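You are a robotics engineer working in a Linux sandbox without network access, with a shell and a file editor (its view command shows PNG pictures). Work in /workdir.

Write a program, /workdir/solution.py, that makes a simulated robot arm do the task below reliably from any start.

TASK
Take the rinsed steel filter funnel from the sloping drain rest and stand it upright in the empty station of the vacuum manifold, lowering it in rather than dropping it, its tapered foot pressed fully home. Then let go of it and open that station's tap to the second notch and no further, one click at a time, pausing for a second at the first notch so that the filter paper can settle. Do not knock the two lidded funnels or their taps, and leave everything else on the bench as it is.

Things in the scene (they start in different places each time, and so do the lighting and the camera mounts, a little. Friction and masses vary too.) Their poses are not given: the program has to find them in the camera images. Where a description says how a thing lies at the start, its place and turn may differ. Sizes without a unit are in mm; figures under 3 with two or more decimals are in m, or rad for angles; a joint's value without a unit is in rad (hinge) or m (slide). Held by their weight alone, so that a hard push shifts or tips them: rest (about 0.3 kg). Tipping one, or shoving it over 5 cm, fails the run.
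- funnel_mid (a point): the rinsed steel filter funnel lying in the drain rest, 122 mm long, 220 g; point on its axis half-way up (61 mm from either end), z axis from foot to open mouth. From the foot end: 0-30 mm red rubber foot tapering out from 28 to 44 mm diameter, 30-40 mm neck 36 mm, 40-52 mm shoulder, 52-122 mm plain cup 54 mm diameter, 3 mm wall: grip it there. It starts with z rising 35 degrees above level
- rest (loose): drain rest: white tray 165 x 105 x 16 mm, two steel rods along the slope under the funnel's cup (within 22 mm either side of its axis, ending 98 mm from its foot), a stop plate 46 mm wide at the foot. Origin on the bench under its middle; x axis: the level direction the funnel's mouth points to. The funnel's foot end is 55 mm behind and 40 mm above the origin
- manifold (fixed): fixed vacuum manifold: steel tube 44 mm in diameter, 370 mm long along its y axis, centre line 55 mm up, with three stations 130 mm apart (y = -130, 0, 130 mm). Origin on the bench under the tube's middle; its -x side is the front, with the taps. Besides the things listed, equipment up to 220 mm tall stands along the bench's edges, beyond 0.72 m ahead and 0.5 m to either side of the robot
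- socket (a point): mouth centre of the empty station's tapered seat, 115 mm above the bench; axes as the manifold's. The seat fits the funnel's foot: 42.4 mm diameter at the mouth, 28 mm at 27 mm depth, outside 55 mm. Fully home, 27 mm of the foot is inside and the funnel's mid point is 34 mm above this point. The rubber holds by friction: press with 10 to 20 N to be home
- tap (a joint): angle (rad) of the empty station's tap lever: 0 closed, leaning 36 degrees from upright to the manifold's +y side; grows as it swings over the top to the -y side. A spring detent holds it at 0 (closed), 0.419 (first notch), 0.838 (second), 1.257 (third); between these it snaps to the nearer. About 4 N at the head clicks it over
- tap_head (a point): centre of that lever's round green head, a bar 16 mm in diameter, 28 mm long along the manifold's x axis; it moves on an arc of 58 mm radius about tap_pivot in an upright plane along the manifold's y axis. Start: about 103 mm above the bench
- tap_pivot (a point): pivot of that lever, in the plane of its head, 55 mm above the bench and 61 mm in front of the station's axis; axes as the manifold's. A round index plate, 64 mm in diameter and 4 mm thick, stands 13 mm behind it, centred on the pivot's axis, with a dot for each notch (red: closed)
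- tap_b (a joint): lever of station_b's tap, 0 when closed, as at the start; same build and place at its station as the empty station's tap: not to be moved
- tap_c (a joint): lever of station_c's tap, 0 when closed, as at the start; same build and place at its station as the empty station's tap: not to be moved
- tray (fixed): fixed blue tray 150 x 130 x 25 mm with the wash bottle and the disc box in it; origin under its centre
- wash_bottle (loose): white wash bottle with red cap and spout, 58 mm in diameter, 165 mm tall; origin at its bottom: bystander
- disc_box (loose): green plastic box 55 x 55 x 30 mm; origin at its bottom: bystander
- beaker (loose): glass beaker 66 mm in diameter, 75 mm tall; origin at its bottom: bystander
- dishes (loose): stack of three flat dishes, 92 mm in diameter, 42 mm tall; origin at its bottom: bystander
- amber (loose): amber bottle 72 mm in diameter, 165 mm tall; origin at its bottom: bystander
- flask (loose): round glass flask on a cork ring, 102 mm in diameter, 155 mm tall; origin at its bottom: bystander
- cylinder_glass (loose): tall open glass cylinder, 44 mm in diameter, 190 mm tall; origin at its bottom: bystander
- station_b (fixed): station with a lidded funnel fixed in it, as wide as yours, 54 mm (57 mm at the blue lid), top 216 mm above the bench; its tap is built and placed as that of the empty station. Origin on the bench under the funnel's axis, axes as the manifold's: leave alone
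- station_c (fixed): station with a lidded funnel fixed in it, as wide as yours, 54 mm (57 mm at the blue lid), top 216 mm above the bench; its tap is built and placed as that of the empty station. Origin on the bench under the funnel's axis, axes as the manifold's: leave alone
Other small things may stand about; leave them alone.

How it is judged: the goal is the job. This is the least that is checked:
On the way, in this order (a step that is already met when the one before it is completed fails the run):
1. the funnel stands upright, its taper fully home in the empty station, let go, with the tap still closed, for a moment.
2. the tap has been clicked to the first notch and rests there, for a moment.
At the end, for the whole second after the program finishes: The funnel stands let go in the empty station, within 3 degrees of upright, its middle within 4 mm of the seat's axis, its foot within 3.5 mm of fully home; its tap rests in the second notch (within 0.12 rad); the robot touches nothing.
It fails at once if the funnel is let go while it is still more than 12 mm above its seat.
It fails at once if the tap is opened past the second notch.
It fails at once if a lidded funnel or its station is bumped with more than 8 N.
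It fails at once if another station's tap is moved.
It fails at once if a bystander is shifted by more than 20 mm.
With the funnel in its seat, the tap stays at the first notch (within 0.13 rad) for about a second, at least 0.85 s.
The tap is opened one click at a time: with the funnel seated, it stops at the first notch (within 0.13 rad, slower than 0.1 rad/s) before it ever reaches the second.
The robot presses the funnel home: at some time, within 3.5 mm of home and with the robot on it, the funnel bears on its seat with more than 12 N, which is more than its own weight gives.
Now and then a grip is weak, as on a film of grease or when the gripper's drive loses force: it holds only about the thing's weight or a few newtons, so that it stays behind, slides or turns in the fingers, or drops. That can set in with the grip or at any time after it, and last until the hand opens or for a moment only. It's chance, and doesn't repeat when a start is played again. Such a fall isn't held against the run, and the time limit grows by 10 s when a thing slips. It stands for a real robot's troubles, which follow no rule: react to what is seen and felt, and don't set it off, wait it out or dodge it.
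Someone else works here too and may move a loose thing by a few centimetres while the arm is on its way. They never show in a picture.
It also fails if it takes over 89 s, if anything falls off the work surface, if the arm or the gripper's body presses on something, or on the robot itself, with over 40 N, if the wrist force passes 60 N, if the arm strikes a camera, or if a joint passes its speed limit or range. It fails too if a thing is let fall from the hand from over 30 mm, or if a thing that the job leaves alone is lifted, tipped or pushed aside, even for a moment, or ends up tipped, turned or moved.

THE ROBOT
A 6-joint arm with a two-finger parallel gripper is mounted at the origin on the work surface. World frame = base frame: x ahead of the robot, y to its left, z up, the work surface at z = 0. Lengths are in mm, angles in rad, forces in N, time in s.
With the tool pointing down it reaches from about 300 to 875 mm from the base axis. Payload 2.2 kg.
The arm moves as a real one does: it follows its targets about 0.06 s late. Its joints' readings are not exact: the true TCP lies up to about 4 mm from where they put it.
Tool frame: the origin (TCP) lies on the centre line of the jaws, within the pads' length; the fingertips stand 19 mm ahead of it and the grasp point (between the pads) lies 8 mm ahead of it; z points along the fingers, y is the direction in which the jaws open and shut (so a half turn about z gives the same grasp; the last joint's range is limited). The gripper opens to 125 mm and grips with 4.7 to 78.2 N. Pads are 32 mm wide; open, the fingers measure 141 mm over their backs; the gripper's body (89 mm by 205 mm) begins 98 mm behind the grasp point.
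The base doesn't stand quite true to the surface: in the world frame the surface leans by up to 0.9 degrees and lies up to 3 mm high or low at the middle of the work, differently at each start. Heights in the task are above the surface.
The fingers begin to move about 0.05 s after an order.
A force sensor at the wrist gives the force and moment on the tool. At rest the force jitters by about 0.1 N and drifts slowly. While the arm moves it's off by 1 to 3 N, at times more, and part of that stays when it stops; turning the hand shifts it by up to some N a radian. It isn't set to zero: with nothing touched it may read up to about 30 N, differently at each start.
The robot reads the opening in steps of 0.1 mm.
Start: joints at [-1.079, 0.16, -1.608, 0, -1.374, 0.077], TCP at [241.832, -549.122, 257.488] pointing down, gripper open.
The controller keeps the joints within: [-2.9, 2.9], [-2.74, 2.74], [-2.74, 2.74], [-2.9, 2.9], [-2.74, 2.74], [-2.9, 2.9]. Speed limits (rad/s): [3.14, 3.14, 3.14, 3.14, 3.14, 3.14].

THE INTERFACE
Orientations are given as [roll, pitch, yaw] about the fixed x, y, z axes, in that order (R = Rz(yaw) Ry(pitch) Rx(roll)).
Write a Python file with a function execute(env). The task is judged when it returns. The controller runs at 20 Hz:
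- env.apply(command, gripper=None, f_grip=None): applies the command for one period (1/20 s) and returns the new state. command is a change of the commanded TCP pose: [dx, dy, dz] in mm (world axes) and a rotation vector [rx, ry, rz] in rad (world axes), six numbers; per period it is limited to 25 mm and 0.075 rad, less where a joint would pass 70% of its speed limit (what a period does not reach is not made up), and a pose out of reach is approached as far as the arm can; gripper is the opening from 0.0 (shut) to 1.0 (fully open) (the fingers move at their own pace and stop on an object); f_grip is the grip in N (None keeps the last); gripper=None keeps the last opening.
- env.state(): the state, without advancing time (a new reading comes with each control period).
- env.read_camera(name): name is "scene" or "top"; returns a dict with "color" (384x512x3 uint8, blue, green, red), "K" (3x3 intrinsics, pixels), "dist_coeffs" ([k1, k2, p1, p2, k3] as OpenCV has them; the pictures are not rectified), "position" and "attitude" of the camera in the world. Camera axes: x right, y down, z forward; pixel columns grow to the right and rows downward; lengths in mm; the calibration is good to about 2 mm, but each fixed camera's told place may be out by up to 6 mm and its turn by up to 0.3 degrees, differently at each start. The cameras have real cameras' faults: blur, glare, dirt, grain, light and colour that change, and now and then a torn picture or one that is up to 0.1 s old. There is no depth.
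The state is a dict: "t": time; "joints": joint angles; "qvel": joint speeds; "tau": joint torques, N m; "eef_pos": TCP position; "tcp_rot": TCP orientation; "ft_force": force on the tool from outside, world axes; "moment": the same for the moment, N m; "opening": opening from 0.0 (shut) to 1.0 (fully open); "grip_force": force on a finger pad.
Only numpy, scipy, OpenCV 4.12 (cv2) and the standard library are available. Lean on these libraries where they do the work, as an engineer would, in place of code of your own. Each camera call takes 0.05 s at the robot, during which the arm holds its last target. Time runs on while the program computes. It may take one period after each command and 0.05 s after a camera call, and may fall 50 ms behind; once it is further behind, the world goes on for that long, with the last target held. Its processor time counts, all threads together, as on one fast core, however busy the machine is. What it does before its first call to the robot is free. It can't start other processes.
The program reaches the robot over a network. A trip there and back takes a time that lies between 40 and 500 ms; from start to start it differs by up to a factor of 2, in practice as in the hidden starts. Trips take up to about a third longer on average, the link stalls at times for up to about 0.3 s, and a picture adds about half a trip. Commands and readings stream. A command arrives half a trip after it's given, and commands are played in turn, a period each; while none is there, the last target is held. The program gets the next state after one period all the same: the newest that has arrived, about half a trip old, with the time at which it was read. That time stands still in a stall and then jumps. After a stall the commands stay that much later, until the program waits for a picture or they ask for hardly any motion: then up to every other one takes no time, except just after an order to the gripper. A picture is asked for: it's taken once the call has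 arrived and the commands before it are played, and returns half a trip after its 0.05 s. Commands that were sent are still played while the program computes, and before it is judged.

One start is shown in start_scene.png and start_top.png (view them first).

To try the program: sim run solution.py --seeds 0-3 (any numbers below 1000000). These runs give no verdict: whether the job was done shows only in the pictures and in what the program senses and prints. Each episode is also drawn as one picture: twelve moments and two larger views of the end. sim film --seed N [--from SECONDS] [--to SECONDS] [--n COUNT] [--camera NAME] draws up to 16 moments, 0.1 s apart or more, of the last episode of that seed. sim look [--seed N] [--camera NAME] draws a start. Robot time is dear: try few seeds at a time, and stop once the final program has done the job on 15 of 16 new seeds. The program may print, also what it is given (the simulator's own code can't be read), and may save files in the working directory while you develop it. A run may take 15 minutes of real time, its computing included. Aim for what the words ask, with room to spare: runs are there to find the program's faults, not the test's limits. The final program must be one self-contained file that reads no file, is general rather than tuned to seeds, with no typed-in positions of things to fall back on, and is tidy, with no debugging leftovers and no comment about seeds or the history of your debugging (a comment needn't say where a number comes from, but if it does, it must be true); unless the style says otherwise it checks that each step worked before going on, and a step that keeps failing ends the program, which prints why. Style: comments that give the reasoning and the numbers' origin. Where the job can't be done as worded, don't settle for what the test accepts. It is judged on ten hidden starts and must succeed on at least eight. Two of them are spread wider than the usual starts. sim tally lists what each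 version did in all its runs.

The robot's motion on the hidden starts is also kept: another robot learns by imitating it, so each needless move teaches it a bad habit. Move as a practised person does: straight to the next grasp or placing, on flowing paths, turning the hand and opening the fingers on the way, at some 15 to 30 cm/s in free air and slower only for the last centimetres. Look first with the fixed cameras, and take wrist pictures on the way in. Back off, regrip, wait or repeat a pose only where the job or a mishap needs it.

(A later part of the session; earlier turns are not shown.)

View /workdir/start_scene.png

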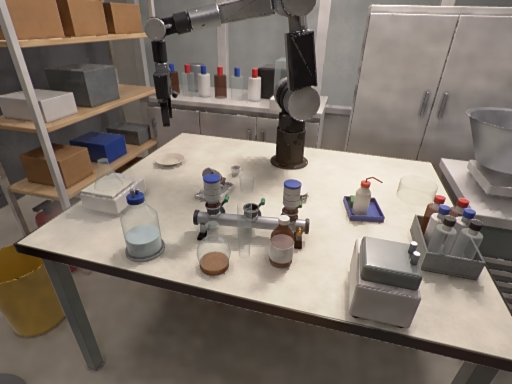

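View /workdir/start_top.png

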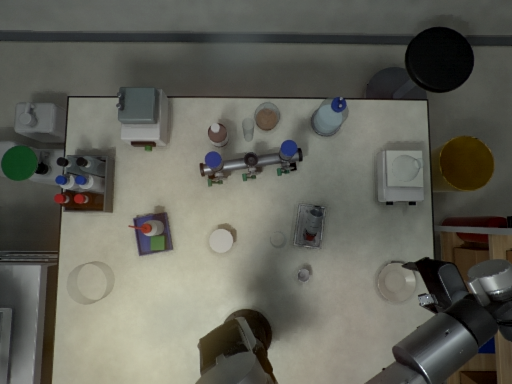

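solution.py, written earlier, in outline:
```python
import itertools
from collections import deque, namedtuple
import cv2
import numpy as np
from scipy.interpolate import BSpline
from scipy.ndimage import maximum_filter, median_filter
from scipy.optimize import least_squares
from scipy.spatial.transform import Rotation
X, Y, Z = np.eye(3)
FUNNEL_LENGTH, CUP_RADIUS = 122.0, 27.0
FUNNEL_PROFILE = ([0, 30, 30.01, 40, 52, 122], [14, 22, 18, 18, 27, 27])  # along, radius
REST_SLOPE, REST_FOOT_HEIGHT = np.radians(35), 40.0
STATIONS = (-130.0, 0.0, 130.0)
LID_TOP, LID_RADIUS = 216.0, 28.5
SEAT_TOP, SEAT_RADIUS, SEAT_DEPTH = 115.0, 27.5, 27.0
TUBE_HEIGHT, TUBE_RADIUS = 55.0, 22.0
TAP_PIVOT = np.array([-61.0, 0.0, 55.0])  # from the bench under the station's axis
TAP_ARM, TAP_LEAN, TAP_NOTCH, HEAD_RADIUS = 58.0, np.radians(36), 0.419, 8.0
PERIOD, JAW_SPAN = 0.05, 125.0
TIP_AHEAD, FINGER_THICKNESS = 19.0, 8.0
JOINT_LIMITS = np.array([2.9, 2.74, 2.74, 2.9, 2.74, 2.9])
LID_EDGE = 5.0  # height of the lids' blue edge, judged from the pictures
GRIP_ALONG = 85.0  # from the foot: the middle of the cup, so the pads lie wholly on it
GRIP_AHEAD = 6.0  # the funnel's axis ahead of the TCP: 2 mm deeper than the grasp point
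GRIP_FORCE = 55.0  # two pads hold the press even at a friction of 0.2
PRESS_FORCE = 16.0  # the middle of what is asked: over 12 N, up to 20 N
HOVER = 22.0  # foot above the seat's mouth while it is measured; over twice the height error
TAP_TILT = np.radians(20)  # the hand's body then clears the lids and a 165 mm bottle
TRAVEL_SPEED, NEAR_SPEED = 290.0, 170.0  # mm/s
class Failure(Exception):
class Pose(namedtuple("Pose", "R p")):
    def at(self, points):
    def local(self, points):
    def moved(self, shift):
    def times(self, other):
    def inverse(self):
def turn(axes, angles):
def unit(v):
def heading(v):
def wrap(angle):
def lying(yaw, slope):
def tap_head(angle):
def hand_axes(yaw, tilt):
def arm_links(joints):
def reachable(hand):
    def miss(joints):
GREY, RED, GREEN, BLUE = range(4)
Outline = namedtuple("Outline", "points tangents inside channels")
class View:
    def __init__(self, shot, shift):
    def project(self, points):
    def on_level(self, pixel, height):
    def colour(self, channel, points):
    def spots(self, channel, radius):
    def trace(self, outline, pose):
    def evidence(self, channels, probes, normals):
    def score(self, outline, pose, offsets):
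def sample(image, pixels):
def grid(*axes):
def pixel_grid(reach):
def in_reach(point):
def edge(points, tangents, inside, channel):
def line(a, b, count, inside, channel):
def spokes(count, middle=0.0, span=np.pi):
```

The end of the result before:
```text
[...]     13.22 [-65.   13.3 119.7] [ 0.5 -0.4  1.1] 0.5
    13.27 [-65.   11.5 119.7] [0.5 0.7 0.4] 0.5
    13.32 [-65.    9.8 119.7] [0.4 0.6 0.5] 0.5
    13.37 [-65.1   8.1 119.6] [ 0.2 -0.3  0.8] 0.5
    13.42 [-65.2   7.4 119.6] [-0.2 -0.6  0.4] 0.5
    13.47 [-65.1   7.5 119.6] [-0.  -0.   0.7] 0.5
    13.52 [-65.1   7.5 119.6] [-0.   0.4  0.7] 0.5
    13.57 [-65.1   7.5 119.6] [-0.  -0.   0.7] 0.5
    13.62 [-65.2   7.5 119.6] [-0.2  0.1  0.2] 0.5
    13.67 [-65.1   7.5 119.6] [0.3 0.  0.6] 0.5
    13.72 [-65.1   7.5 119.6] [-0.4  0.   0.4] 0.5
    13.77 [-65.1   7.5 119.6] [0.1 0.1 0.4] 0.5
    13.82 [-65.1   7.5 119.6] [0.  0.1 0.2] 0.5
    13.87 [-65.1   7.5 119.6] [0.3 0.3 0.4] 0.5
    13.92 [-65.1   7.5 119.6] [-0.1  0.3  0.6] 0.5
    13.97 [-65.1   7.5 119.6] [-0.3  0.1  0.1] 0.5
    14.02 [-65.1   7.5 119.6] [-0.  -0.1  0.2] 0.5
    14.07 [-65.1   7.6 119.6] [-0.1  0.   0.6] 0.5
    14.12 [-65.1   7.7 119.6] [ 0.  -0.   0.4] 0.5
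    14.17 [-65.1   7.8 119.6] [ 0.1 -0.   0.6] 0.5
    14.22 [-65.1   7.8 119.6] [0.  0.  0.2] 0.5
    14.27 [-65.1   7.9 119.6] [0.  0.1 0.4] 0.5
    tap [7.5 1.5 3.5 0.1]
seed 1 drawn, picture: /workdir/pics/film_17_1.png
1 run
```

```bash
cd /workdir; cat > dev/held.py <<'E'
import sys,pickle,time; sys.path.insert(0,'.')
from solution import *
np.set_printoptions(suppress=True,linewidth=200,precision=2,legacy='1.25')
def draw(shot,view,items,c,h=32,f=7):
    im=cv2.undistort(shot['color'],shot['K'],shot['dist_coeffs']); u,v=view.project(c).round().astype(int)
    im=cv2.resize(cv2.getRectSubPix(im,(2*h+1,2*h+1),(int(u),int(v))),None,fx=f,fy=f,interpolation=cv2.INTER_CUBIC)
    for pose,o,col in items:
        for q in view.project(pose.at(o.points)): cv2.circle(im,tuple(((q-[u-h,v-h]+.5)*f-.5).round().astype(int).tolist()),1,col,-1)
    return im
if __name__=='__main__':
  import solution
  ims=[]
  for name in sys.argv[1:]:
    log,shots=pickle.load(open(f'data/r{name}.pkl','rb'))
    class Stop(Exception): pass
    class E:
        i=0;k=0;s=log[0][2]
        def state(s): return s.s
        def apply(s,*a): s.s=log[s.i][2]; s.i+=1; return s.s
        def read_camera(s,n):
            _,c,s.s=shots[s.k]; s.k+=1; s.i=next((i for i,l in enumerate(log) if l[2]['t']>s.s['t']),len(log)-1); return c
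    e=E();j=Job(e);F=j.survey();_,_,held=j.plan_grasp(F)
    vs=j.robot.look();so=robot_solid(e.s);F2=find_again(vs,F,so)
    col=[draw(shots[e.k-2+i][1],v,[(F2,funnel_outline(v,F2,so),(0,255,255))],F.at(60*Z),32,5) for i,v in enumerate(vs)]
    vs=j.robot.look();so=robot_solid(e.s);ex=j.robot.hand.times(held);H=find_held(vs,ex,so)
    seat=arc(115*Z,27.5,spokes(30),Z,0)
    col+=[draw(shots[e.k-2+i][1],v,[(H,funnel_outline(v,H,so),(0,255,255)),(j.station,seat,(0,255,0))],ex.at(40*Z),32,7) for i,v in enumerate(vs)]
    ims.append(np.hstack([np.pad(c,((0,455-len(c)),(0,0),(0,0))) for c in col]))
  cv2.imwrite('pics/a.png',np.vstack(ims))
E
python3 dev/held.py 1; python3 - <<'E'
import pickle,numpy as np
np.set_printoptions(suppress=True,linewidth=200,precision=2)
log,shots=pickle.load(open('data/r1.pkl','rb'))
for c,g,s in log:
    if 3.0<s['t']<5 or 6.8<s['t']<9.2: print(round(s['t'],2),c[:3],g,s['eef_pos'],s['ft_force'],round(s['opening']*125,1),round(s['grip_force'],1))
E
```

View /workdir/pics/a.png

View /workdir/pics/film_17_1.png

```text
manifold [508.  101.2  -3.9] 130.0 [0.7  0.76] [-1.2  0.2 -1.3  1.4]
funnel [28.5, 12.9, 8.3] [(array([ 323.7, -337.9,   40.4]), -25.7, array([0.65, 0.67], dtype=float32)), (array([553.1, 150.6,  40.4]), -150.4, array([0.43, 0.2 ], dtype=float32)), (array([455.9, 116.7,  44.7]), -10.4, array([0.39, 0.43], dtype=float32))]
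again 41.8 41.4 [-4.  0.  0.] [-1.2 -0.4 -0.7] -1.6 [0.58 0.69]
held 28.3 [-11.5   5.4  -4.6] [-0. -0.] [0.75 0.55] [24, 58] [-0. -0. -0. -0.]
3.02 [-0.25  0.2  -0.74] None [ 418.41 -387.05  184.96] [ 1.82 -8.89 -4.45] 125.0 0.0
3.07 [-0.73  0.58 -2.2 ] None [ 418.37 -387.08  184.96] [ 1.48 -9.21 -4.18] 125.0 0.0
3.12 [-1.23  0.94 -3.68] None [ 418.48 -387.12  184.78] [ 1.78 -8.91 -4.17] 125.0 0.0
3.17 [-1.72  1.26 -5.17] None [ 418.83 -387.44  184.11] [ 2.12 -9.49 -3.3 ] 125.0 0.0
3.22 [-2.22  1.55 -6.66] None [ 418.37 -387.16  181.88] [ 2.77 -9.37 -3.  ] 125.0 0.0
3.27 [-2.5   1.67 -7.54] None [ 416.83 -385.99  177.29] [ 2.55 -9.2  -3.87] 125.0 0.0
3.32 [-2.51  1.59 -7.56] None [ 414.38 -384.2   171.  ] [ 1.67 -9.15 -4.34] 125.0 0.0
3.37 [-2.51  1.53 -7.57] None [ 411.66 -382.24  163.64] [ 1.2  -9.5  -4.34] 125.0 0.0
3.42 [-2.51  1.47 -7.58] None [ 408.65 -380.19  155.45] [ 3.03 -8.78 -3.36] 125.0 0.0
3.47 [-2.51  1.41 -7.59] None [ 405.49 -378.28  147.15] [ 1.57 -8.81 -4.47] 125.0 0.0
3.52 [-2.52  1.36 -7.6 ] None [ 402.66 -376.72  139.23] [-0.2  -9.2  -4.47] 125.0 0.0
3.57 [-2.51  1.32 -7.6 ] None [ 400.19 -375.41  131.65] [ 0.86 -9.23 -5.77] 125.0 0.0
3.62 [-2.23  1.14 -6.74] None [ 397.83 -374.2   124.17] [ 2.2  -9.26 -5.33] 125.0 0.0
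3.67 [-1.73  0.86 -5.25] None [ 395.41 -372.98  116.65] [ 1.22 -8.84 -5.21] 125.0 0.0
3.72 [-1.24  0.61 -3.75] None [ 392.85 -371.62  109.34] [ 1.97 -9.23 -5.22] 125.0 0.0
3.77 [-0.74  0.36 -2.25] None [ 390.31 -370.12  103.3 ] [ 1.21 -8.02 -5.94] 125.0 0.0
3.82 [-0.25  0.12 -0.75] None [ 388.92 -369.51   98.91] [ 2.06 -8.86 -5.51] 125.0 0.0
3.87 [0. 0. 0.] 0.0 [ 388.12 -369.26   95.92] [ 1.32 -8.92 -5.68] 125.0 0.0
3.92 [0. 0. 0.] None [ 387.61 -369.03   94.28] [ 0.98 -8.54 -5.55] 125.0 0.0
3.97 [0. 0. 0.] None [ 387.66 -369.11   94.05] [ 1.58 -8.81 -5.25] 123.1 0.0
4.02 [0. 0. 0.] None [ 388.17 -369.54   94.53] [ 1.9  -9.21 -4.16] 113.8 0.0
4.07 [0. 0. 0.] None [ 388.18 -369.61   94.56] [ 2.28 -8.93 -3.84] 101.6 0.0
4.12 [0. 0. 0.] None [ 387.78 -369.31   94.15] [ 1.67 -8.85 -4.55] 88.4 0.0
4.17 [0. 0. 0.] None [ 387.79 -369.33   94.17] [ 1.34 -8.89 -4.87] 74.9 0.0
4.22 [0. 0. 0.] None [ 388.13 -369.58   94.51] [ 1.99 -9.5  -3.98] 61.1 0.0
4.27 [0. 0. 0.] None [ 388.16 -369.81   94.51] [ 4.41 -7.44 -3.82] 54.2 54.4
4.32 [0.   0.   0.95] None [ 388.01 -369.96   94.33] [  2.24 -10.36  -4.01] 54.2 54.4
4.37 [-0.    0.    2.46] None [ 388.   -369.89   94.39] [ 1.97 -9.75 -4.57] 54.2 54.4
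4.42 [ 0.   -0.    4.24] None [ 387.99 -369.92   94.37] [ 2.43 -9.65 -3.96] 54.2 54.4
4.47 [0.   0.   5.95] None [ 387.96 -369.71   94.59] [ 2.62 -9.95 -7.17] 54.2 54.4
4.52 [-0.    0.    7.65] None [ 387.07 -368.64   96.56] [ 2.39 -8.86 -7.75] 54.2 54.4
4.57 [0.   0.   9.35] None [ 386.13 -367.86  101.16] [ 1.6  -8.45 -7.93] 54.2 54.4
4.62 [ 0.    0.   11.05] None [ 386.43 -368.14  108.14] [ 2.17 -8.94 -7.63] 54.2 54.4
4.67 [ 0.   -0.   12.52] None [ 387.11 -368.68  117.16] [  2.71 -10.18  -8.18] 54.2 54.4
4.72 [ 0.   -0.   11.51] None [ 387.58 -369.06  127.83] [  2.7  -10.02  -7.35] 54.2 54.4
4.77 [0.   0.   9.81] None [ 387.8  -369.28  139.9 ] [ 2.44 -9.7  -7.25] 54.2 54.4
4.82 [-0.    0.    8.11] None [ 388.09 -369.52  152.92] [ 1.28 -8.79 -6.4 ] 54.2 54.4
4.87 [0.   0.27 6.47] None [ 388.77 -370.02  165.43] [ 2.27 -8.62 -4.72] 54.2 54.4
4.92 [0.02 1.79 5.84] None [ 389.29 -370.42  175.9 ] [ 1.64 -8.89 -4.86] 54.2 54.4
4.97 [0.04 3.65 5.72] None [ 389.33 -370.46  183.93] [  1.06 -10.01  -4.69] 54.2 54.4
6.82 [ 7.86  5.67 -2.66] None [464.1   71.29 250.47] [ 1.07 -8.95 -7.39] 54.2 54.4
6.87 [ 6.18  4.46 -3.4 ] None [473.99  78.28 248.06] [ 2.76 -7.52 -6.15] 54.2 54.4
6.92 [ 4.35  3.14 -3.95] None [483.01  84.54 245.78] [ 0.1  -7.51 -6.79] 54.2 54.4
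6.97 [ 2.67  1.93 -4.32] None [491.13  89.89 243.84] [ 0.99 -7.41 -4.3 ] 54.2 54.4
7.02 [ 1.17  0.84 -3.98] None [497.3   93.96 240.9 ] [ 2.52 -8.11 -5.05] 54.2 54.4
7.07 [ 0.26  0.19 -2.51] None [500.96  96.53 236.44] [ 2.73 -8.49 -5.64] 54.2 54.4
7.12 [ 0.02  0.01 -0.87] None [502.65  97.83 231.41] [ 1.3  -6.96 -5.77] 54.2 54.4
7.17 [0. 0. 0.] None [503.05  98.18 226.92] [ 0.98 -7.99 -7.23] 54.2 54.4
7.22 [0. 0. 0.] None [503.17  98.24 224.07] [ 1.19 -8.48 -7.62] 54.2 54.4
7.57 [ 0.63 -0.11 -0.47] None [505.37  99.55 223.21] [ 1.16 -8.71 -5.62] 54.2 54.4
7.62 [ 1.76 -0.31 -1.51] None [505.26  99.58 222.8 ] [ 0.82 -8.69 -6.15] 54.2 54.4
7.67 [ 1.96 -0.34 -2.04] None [505.41  99.68 222.35] [ 0.6  -9.74 -5.72] 54.2 54.4
7.72 [ 1.74 -0.3  -2.24] None [506.72 100.19 221.8 ] [ 0.48 -8.28 -4.95] 54.2 54.4
7.77 [ 1.51 -0.26 -2.4 ] None [509.13 100.18 220.64] [ 1.5  -9.22 -4.37] 54.2 54.4
7.82 [ 1.29 -0.22 -2.53] None [511.16  99.84 218.33] [ 1.37 -8.41 -4.19] 54.2 54.4
7.87 [ 1.08 -0.19 -2.63] None [512.2   99.25 215.31] [ 0.72 -8.88 -6.02] 54.2 54.4
7.92 [ 0.88 -0.15 -2.71] None [513.38  98.85 212.57] [ 0.39 -9.16 -5.94] 54.2 54.4
7.97 [ 0.71 -0.12 -2.76] None [515.04  98.58 210.53] [ 1.79 -8.79 -5.92] 54.2 54.4
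8.02 [ 0.55 -0.09 -2.8 ] None [516.81  98.55 208.96] [ 1.2  -8.27 -4.94] 54.2 54.4
8.07 [ 0.41 -0.07 -2.82] None [518.25  98.54 207.09] [ 1.24 -7.81 -5.22] 54.2 54.4
8.12 [ 0.28 -0.05 -2.84] None [518.77  98.44 204.21] [ 1.76 -8.47 -5.11] 54.2 54.4
8.17 [ 0.17 -0.03 -2.85] None [518.96  98.29 200.96] [-12.21 -10.84   9.76] 54.2 54.3
8.22 [0. 0. 0.] None [521.41  98.76 201.09] [ 0.03 -8.67  3.48] 54.2 54.4
8.27 [0. 0. 0.] None [523.76  99.42 200.98] [-2.29 -9.69  9.59] 54.2 54.3
8.32 [0. 0. 0.] None [525.25  99.79 200.92] [-2.3  -9.74 12.83] 54.2 54.2
8.37 [0. 0. 0.] None [525.37  99.83 200.92] [-2.2  -9.98 12.26] 54.2 54.3
8.42 [0. 0. 0.] None [525.37  99.83 200.92] [-1.88 -9.94 12.21] 54.2 54.3
8.47 [0. 0. 0.] None [525.37  99.83 200.92] [ -1.84 -10.02  11.88] 54.2 54.3
8.52 [0. 0. 0.] None [525.37  99.83 200.92] [-2.16 -9.9  12.09] 54.2 54.3
8.57 [0. 0. 0.] None [525.38  99.83 200.93] [-2.17 -9.91 11.92] 54.2 54.3
8.62 [0. 0. 0.] None [525.37  99.83 200.92] [-2.03 -9.9  11.97] 54.2 54.3
8.67 [0. 0. 0.] None [525.37  99.83 200.92] [-2.14 -9.73 12.02] 54.2 54.3
8.72 [0. 0. 0.] None [525.37  99.83 200.92] [-2.05 -9.83 11.86] 54.2 54.3
8.77 [0. 0. 0.] None [525.37  99.83 200.93] [ -1.83 -10.09  12.14] 54.2 54.3
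8.82 [0. 0. 0.] 0.64 [525.37  99.83 200.93] [ -2.11 -10.1   12.11] 54.2 54.3
8.87 [0. 0. 0.] None [525.37  99.83 200.92] [-2.1  -9.87 12.13] 54.2 54.3
8.92 [0. 0. 0.] None [524.72  99.73 200.17] [ 3.31 -7.88  0.79] 56.1 0.0
8.97 [0. 0. 0.] None [520.92  98.43 194.71] [ 0.67 -9.41 -6.21] 65.4 0.0
9.02 [0. 0. 0.] None [518.91  97.61 192.12] [ 0.21 -9.56 -6.31] 74.6 0.0
9.07 [-0.88 -0.16  0.07] None [519.56  97.96 192.99] [ 1.69 -8.32 -3.8 ] 78.1 0.0
9.12 [-2.51 -0.44  0.19] None [519.89  97.97 193.44] [ 2.19 -8.87 -2.94] 79.4 0.0
9.17 [-4.23 -0.69  0.31] None [519.17  97.76 192.6 ] [ 1.67 -8.56 -4.55] 79.8 0.0
```

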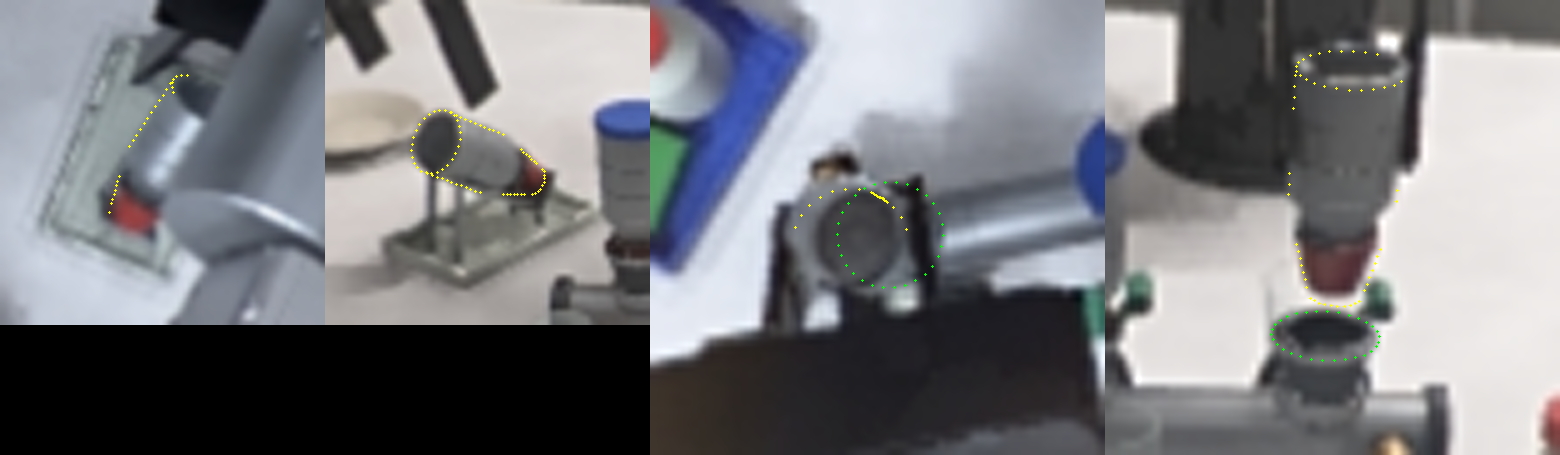

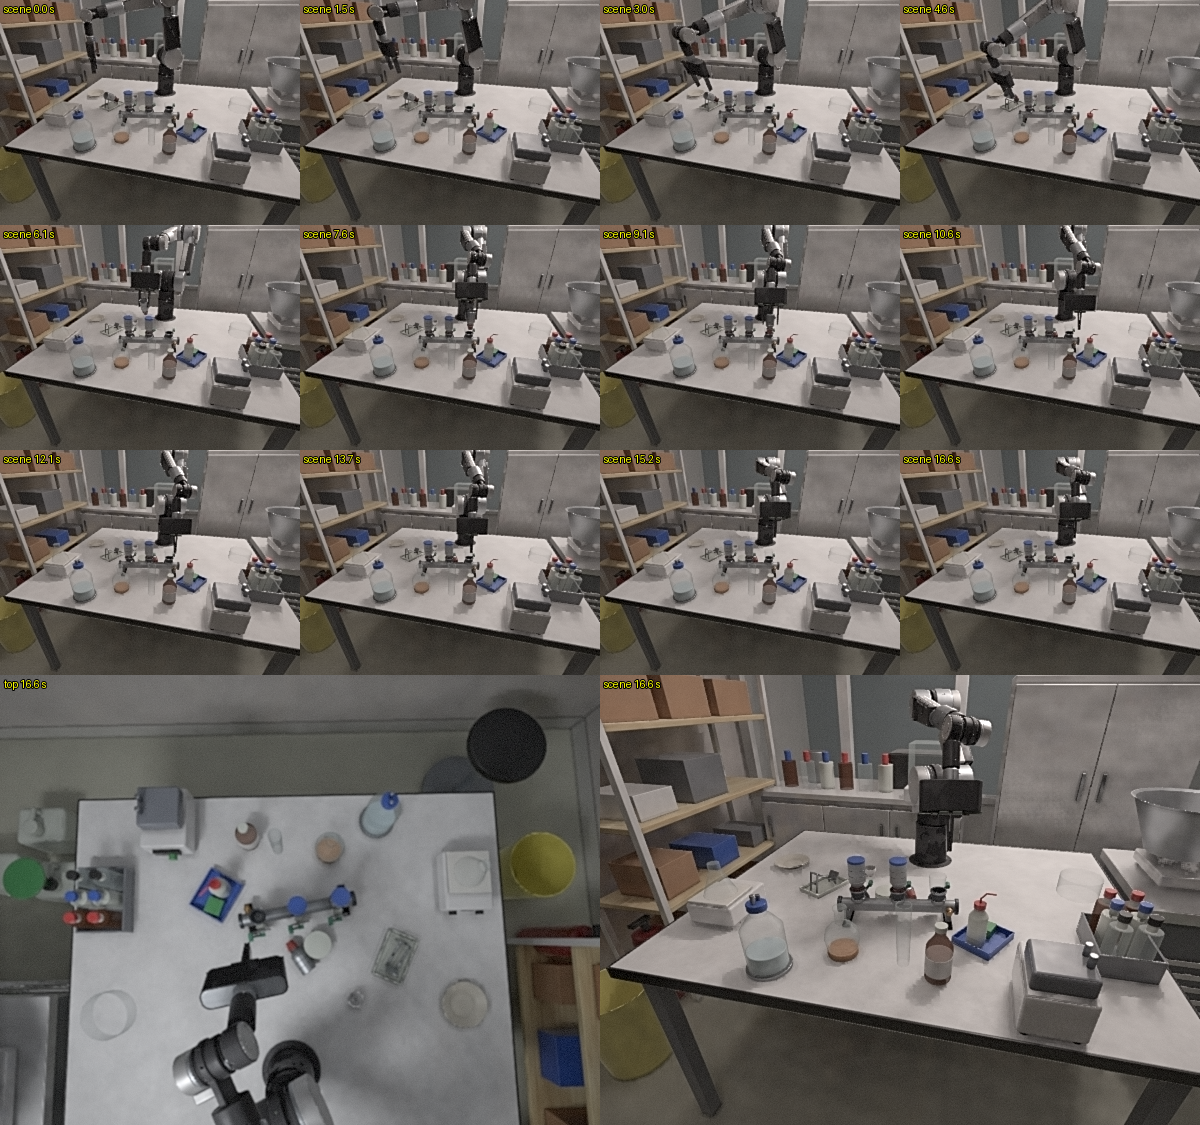

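```bash
cd /workdir; cat > dev/h2.py <<'E'
import sys; sys.path.insert(0,'dev'); sys.path.insert(0,'.')
from held import *
log,shots=pickle.load(open('data/r1.pkl','rb'))
vs=[View(shots[i][1],(0,0)) for i in (0,1)];M,e=find_manifold(vs);sh=[v.shift for v in vs]
s=shots[5][2];H=Pose(turn('xyz',s['tcp_rot']),s['eef_pos'])
print(shots[4][2]['eef_pos'],s['eef_pos'])
G=H.at(6*Z);ex=Pose(M.R,G-85*M.R[:,2])
rows=[]
for i in (0,1):
    v=View(shots[4+i][1],sh[i]);r=[]
    for d in (None,(0,0,0),(-3,5,0)):
        it=[]
        if d is not None:
            P=ex.moved(M.R@d);it=[(P,funnel_outline(v,P),(0,255,255)),(P,arc(54*Z,24,spokes(20),Z,0),(255,255,0))]
        r.append(draw(shots[4+i][1],v,it,ex.at(60*Z),22,12))
    rows.append(np.hstack(r))
cv2.imwrite('pics/a.png',np.vstack(rows))
# compliance
def jac(q):
    P=arm_links(q)[2];J=[]
    for i in range(6):
        d=np.zeros(6);d[i]=1e-6;Q=arm_links(q+d)[2]
        J.append(np.r_[(Q.p-P.p)/1e3,Rotation.from_matrix(Q.R@P.R.T).as_rotvec()]/1e-6)
    return np.array(J).T
g=lambda a,b,k:np.mean([s[k] for _,_,s in log if a<s['t']<b],0)
q1=g(8.4,8.85,'joints');J=jac(q1)
F=np.r_[g(8.4,8.85,'ft_force')-g(7.55,7.7,'ft_force'),g(8.4,8.85,'moment')-g(7.55,7.7,'moment')]
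s=shots[5][2];T=s['eef_pos']+sum(c[:3] for c,_,x in log if s['t']<x['t']<8.8)
R=H.R
for c,_,x in log:
    if s['t']<x['t']<8.8: R=Rotation.from_rotvec(c[3:]).as_matrix()@R
P=arm_links(q1)[2];dx=np.r_[(P.p-T)/1e3,Rotation.from_matrix(P.R@R.T).as_rotvec()]
np.set_printoptions(precision=4)
print(F,dx,q1);dq=np.linalg.solve(J,dx);print('dq',dq);print('tau',J.T@F,g(8.4,8.85,'tau')-g(7.55,7.7,'tau'));print(J.T@F/dq)
E
python3 dev/h2.py
```

View /workdir/pics/a.png

```text
manifold [508.  101.2  -3.9] 130.0 [0.7  0.76] [-1.2  0.2 -1.3  1.4]
[505.43  99.08 224.81] [505.07  99.31 223.16]
[-2.8855 -0.8878 17.8521  0.3149 -1.642  -0.041 ] [ 0.0073  0.0028  0.0084  0.0045 -0.0187  0.003 ] [ 0.3308 -0.5141 -2.4517 -0.1492 -0.5899  0.2452]
dq [ 0.0004  0.0014  0.0087 -0.0026  0.012  -0.0001]
tau [ -0.2193 -10.6862  13.1719  -1.6207   4.4975   0.0339] [ -3.9283  -5.8713 -16.9298   1.269   -2.712    0.094 ]
[ -602.8036 -7500.7362  1509.1183   615.5658   375.5363  -495.6076]
```

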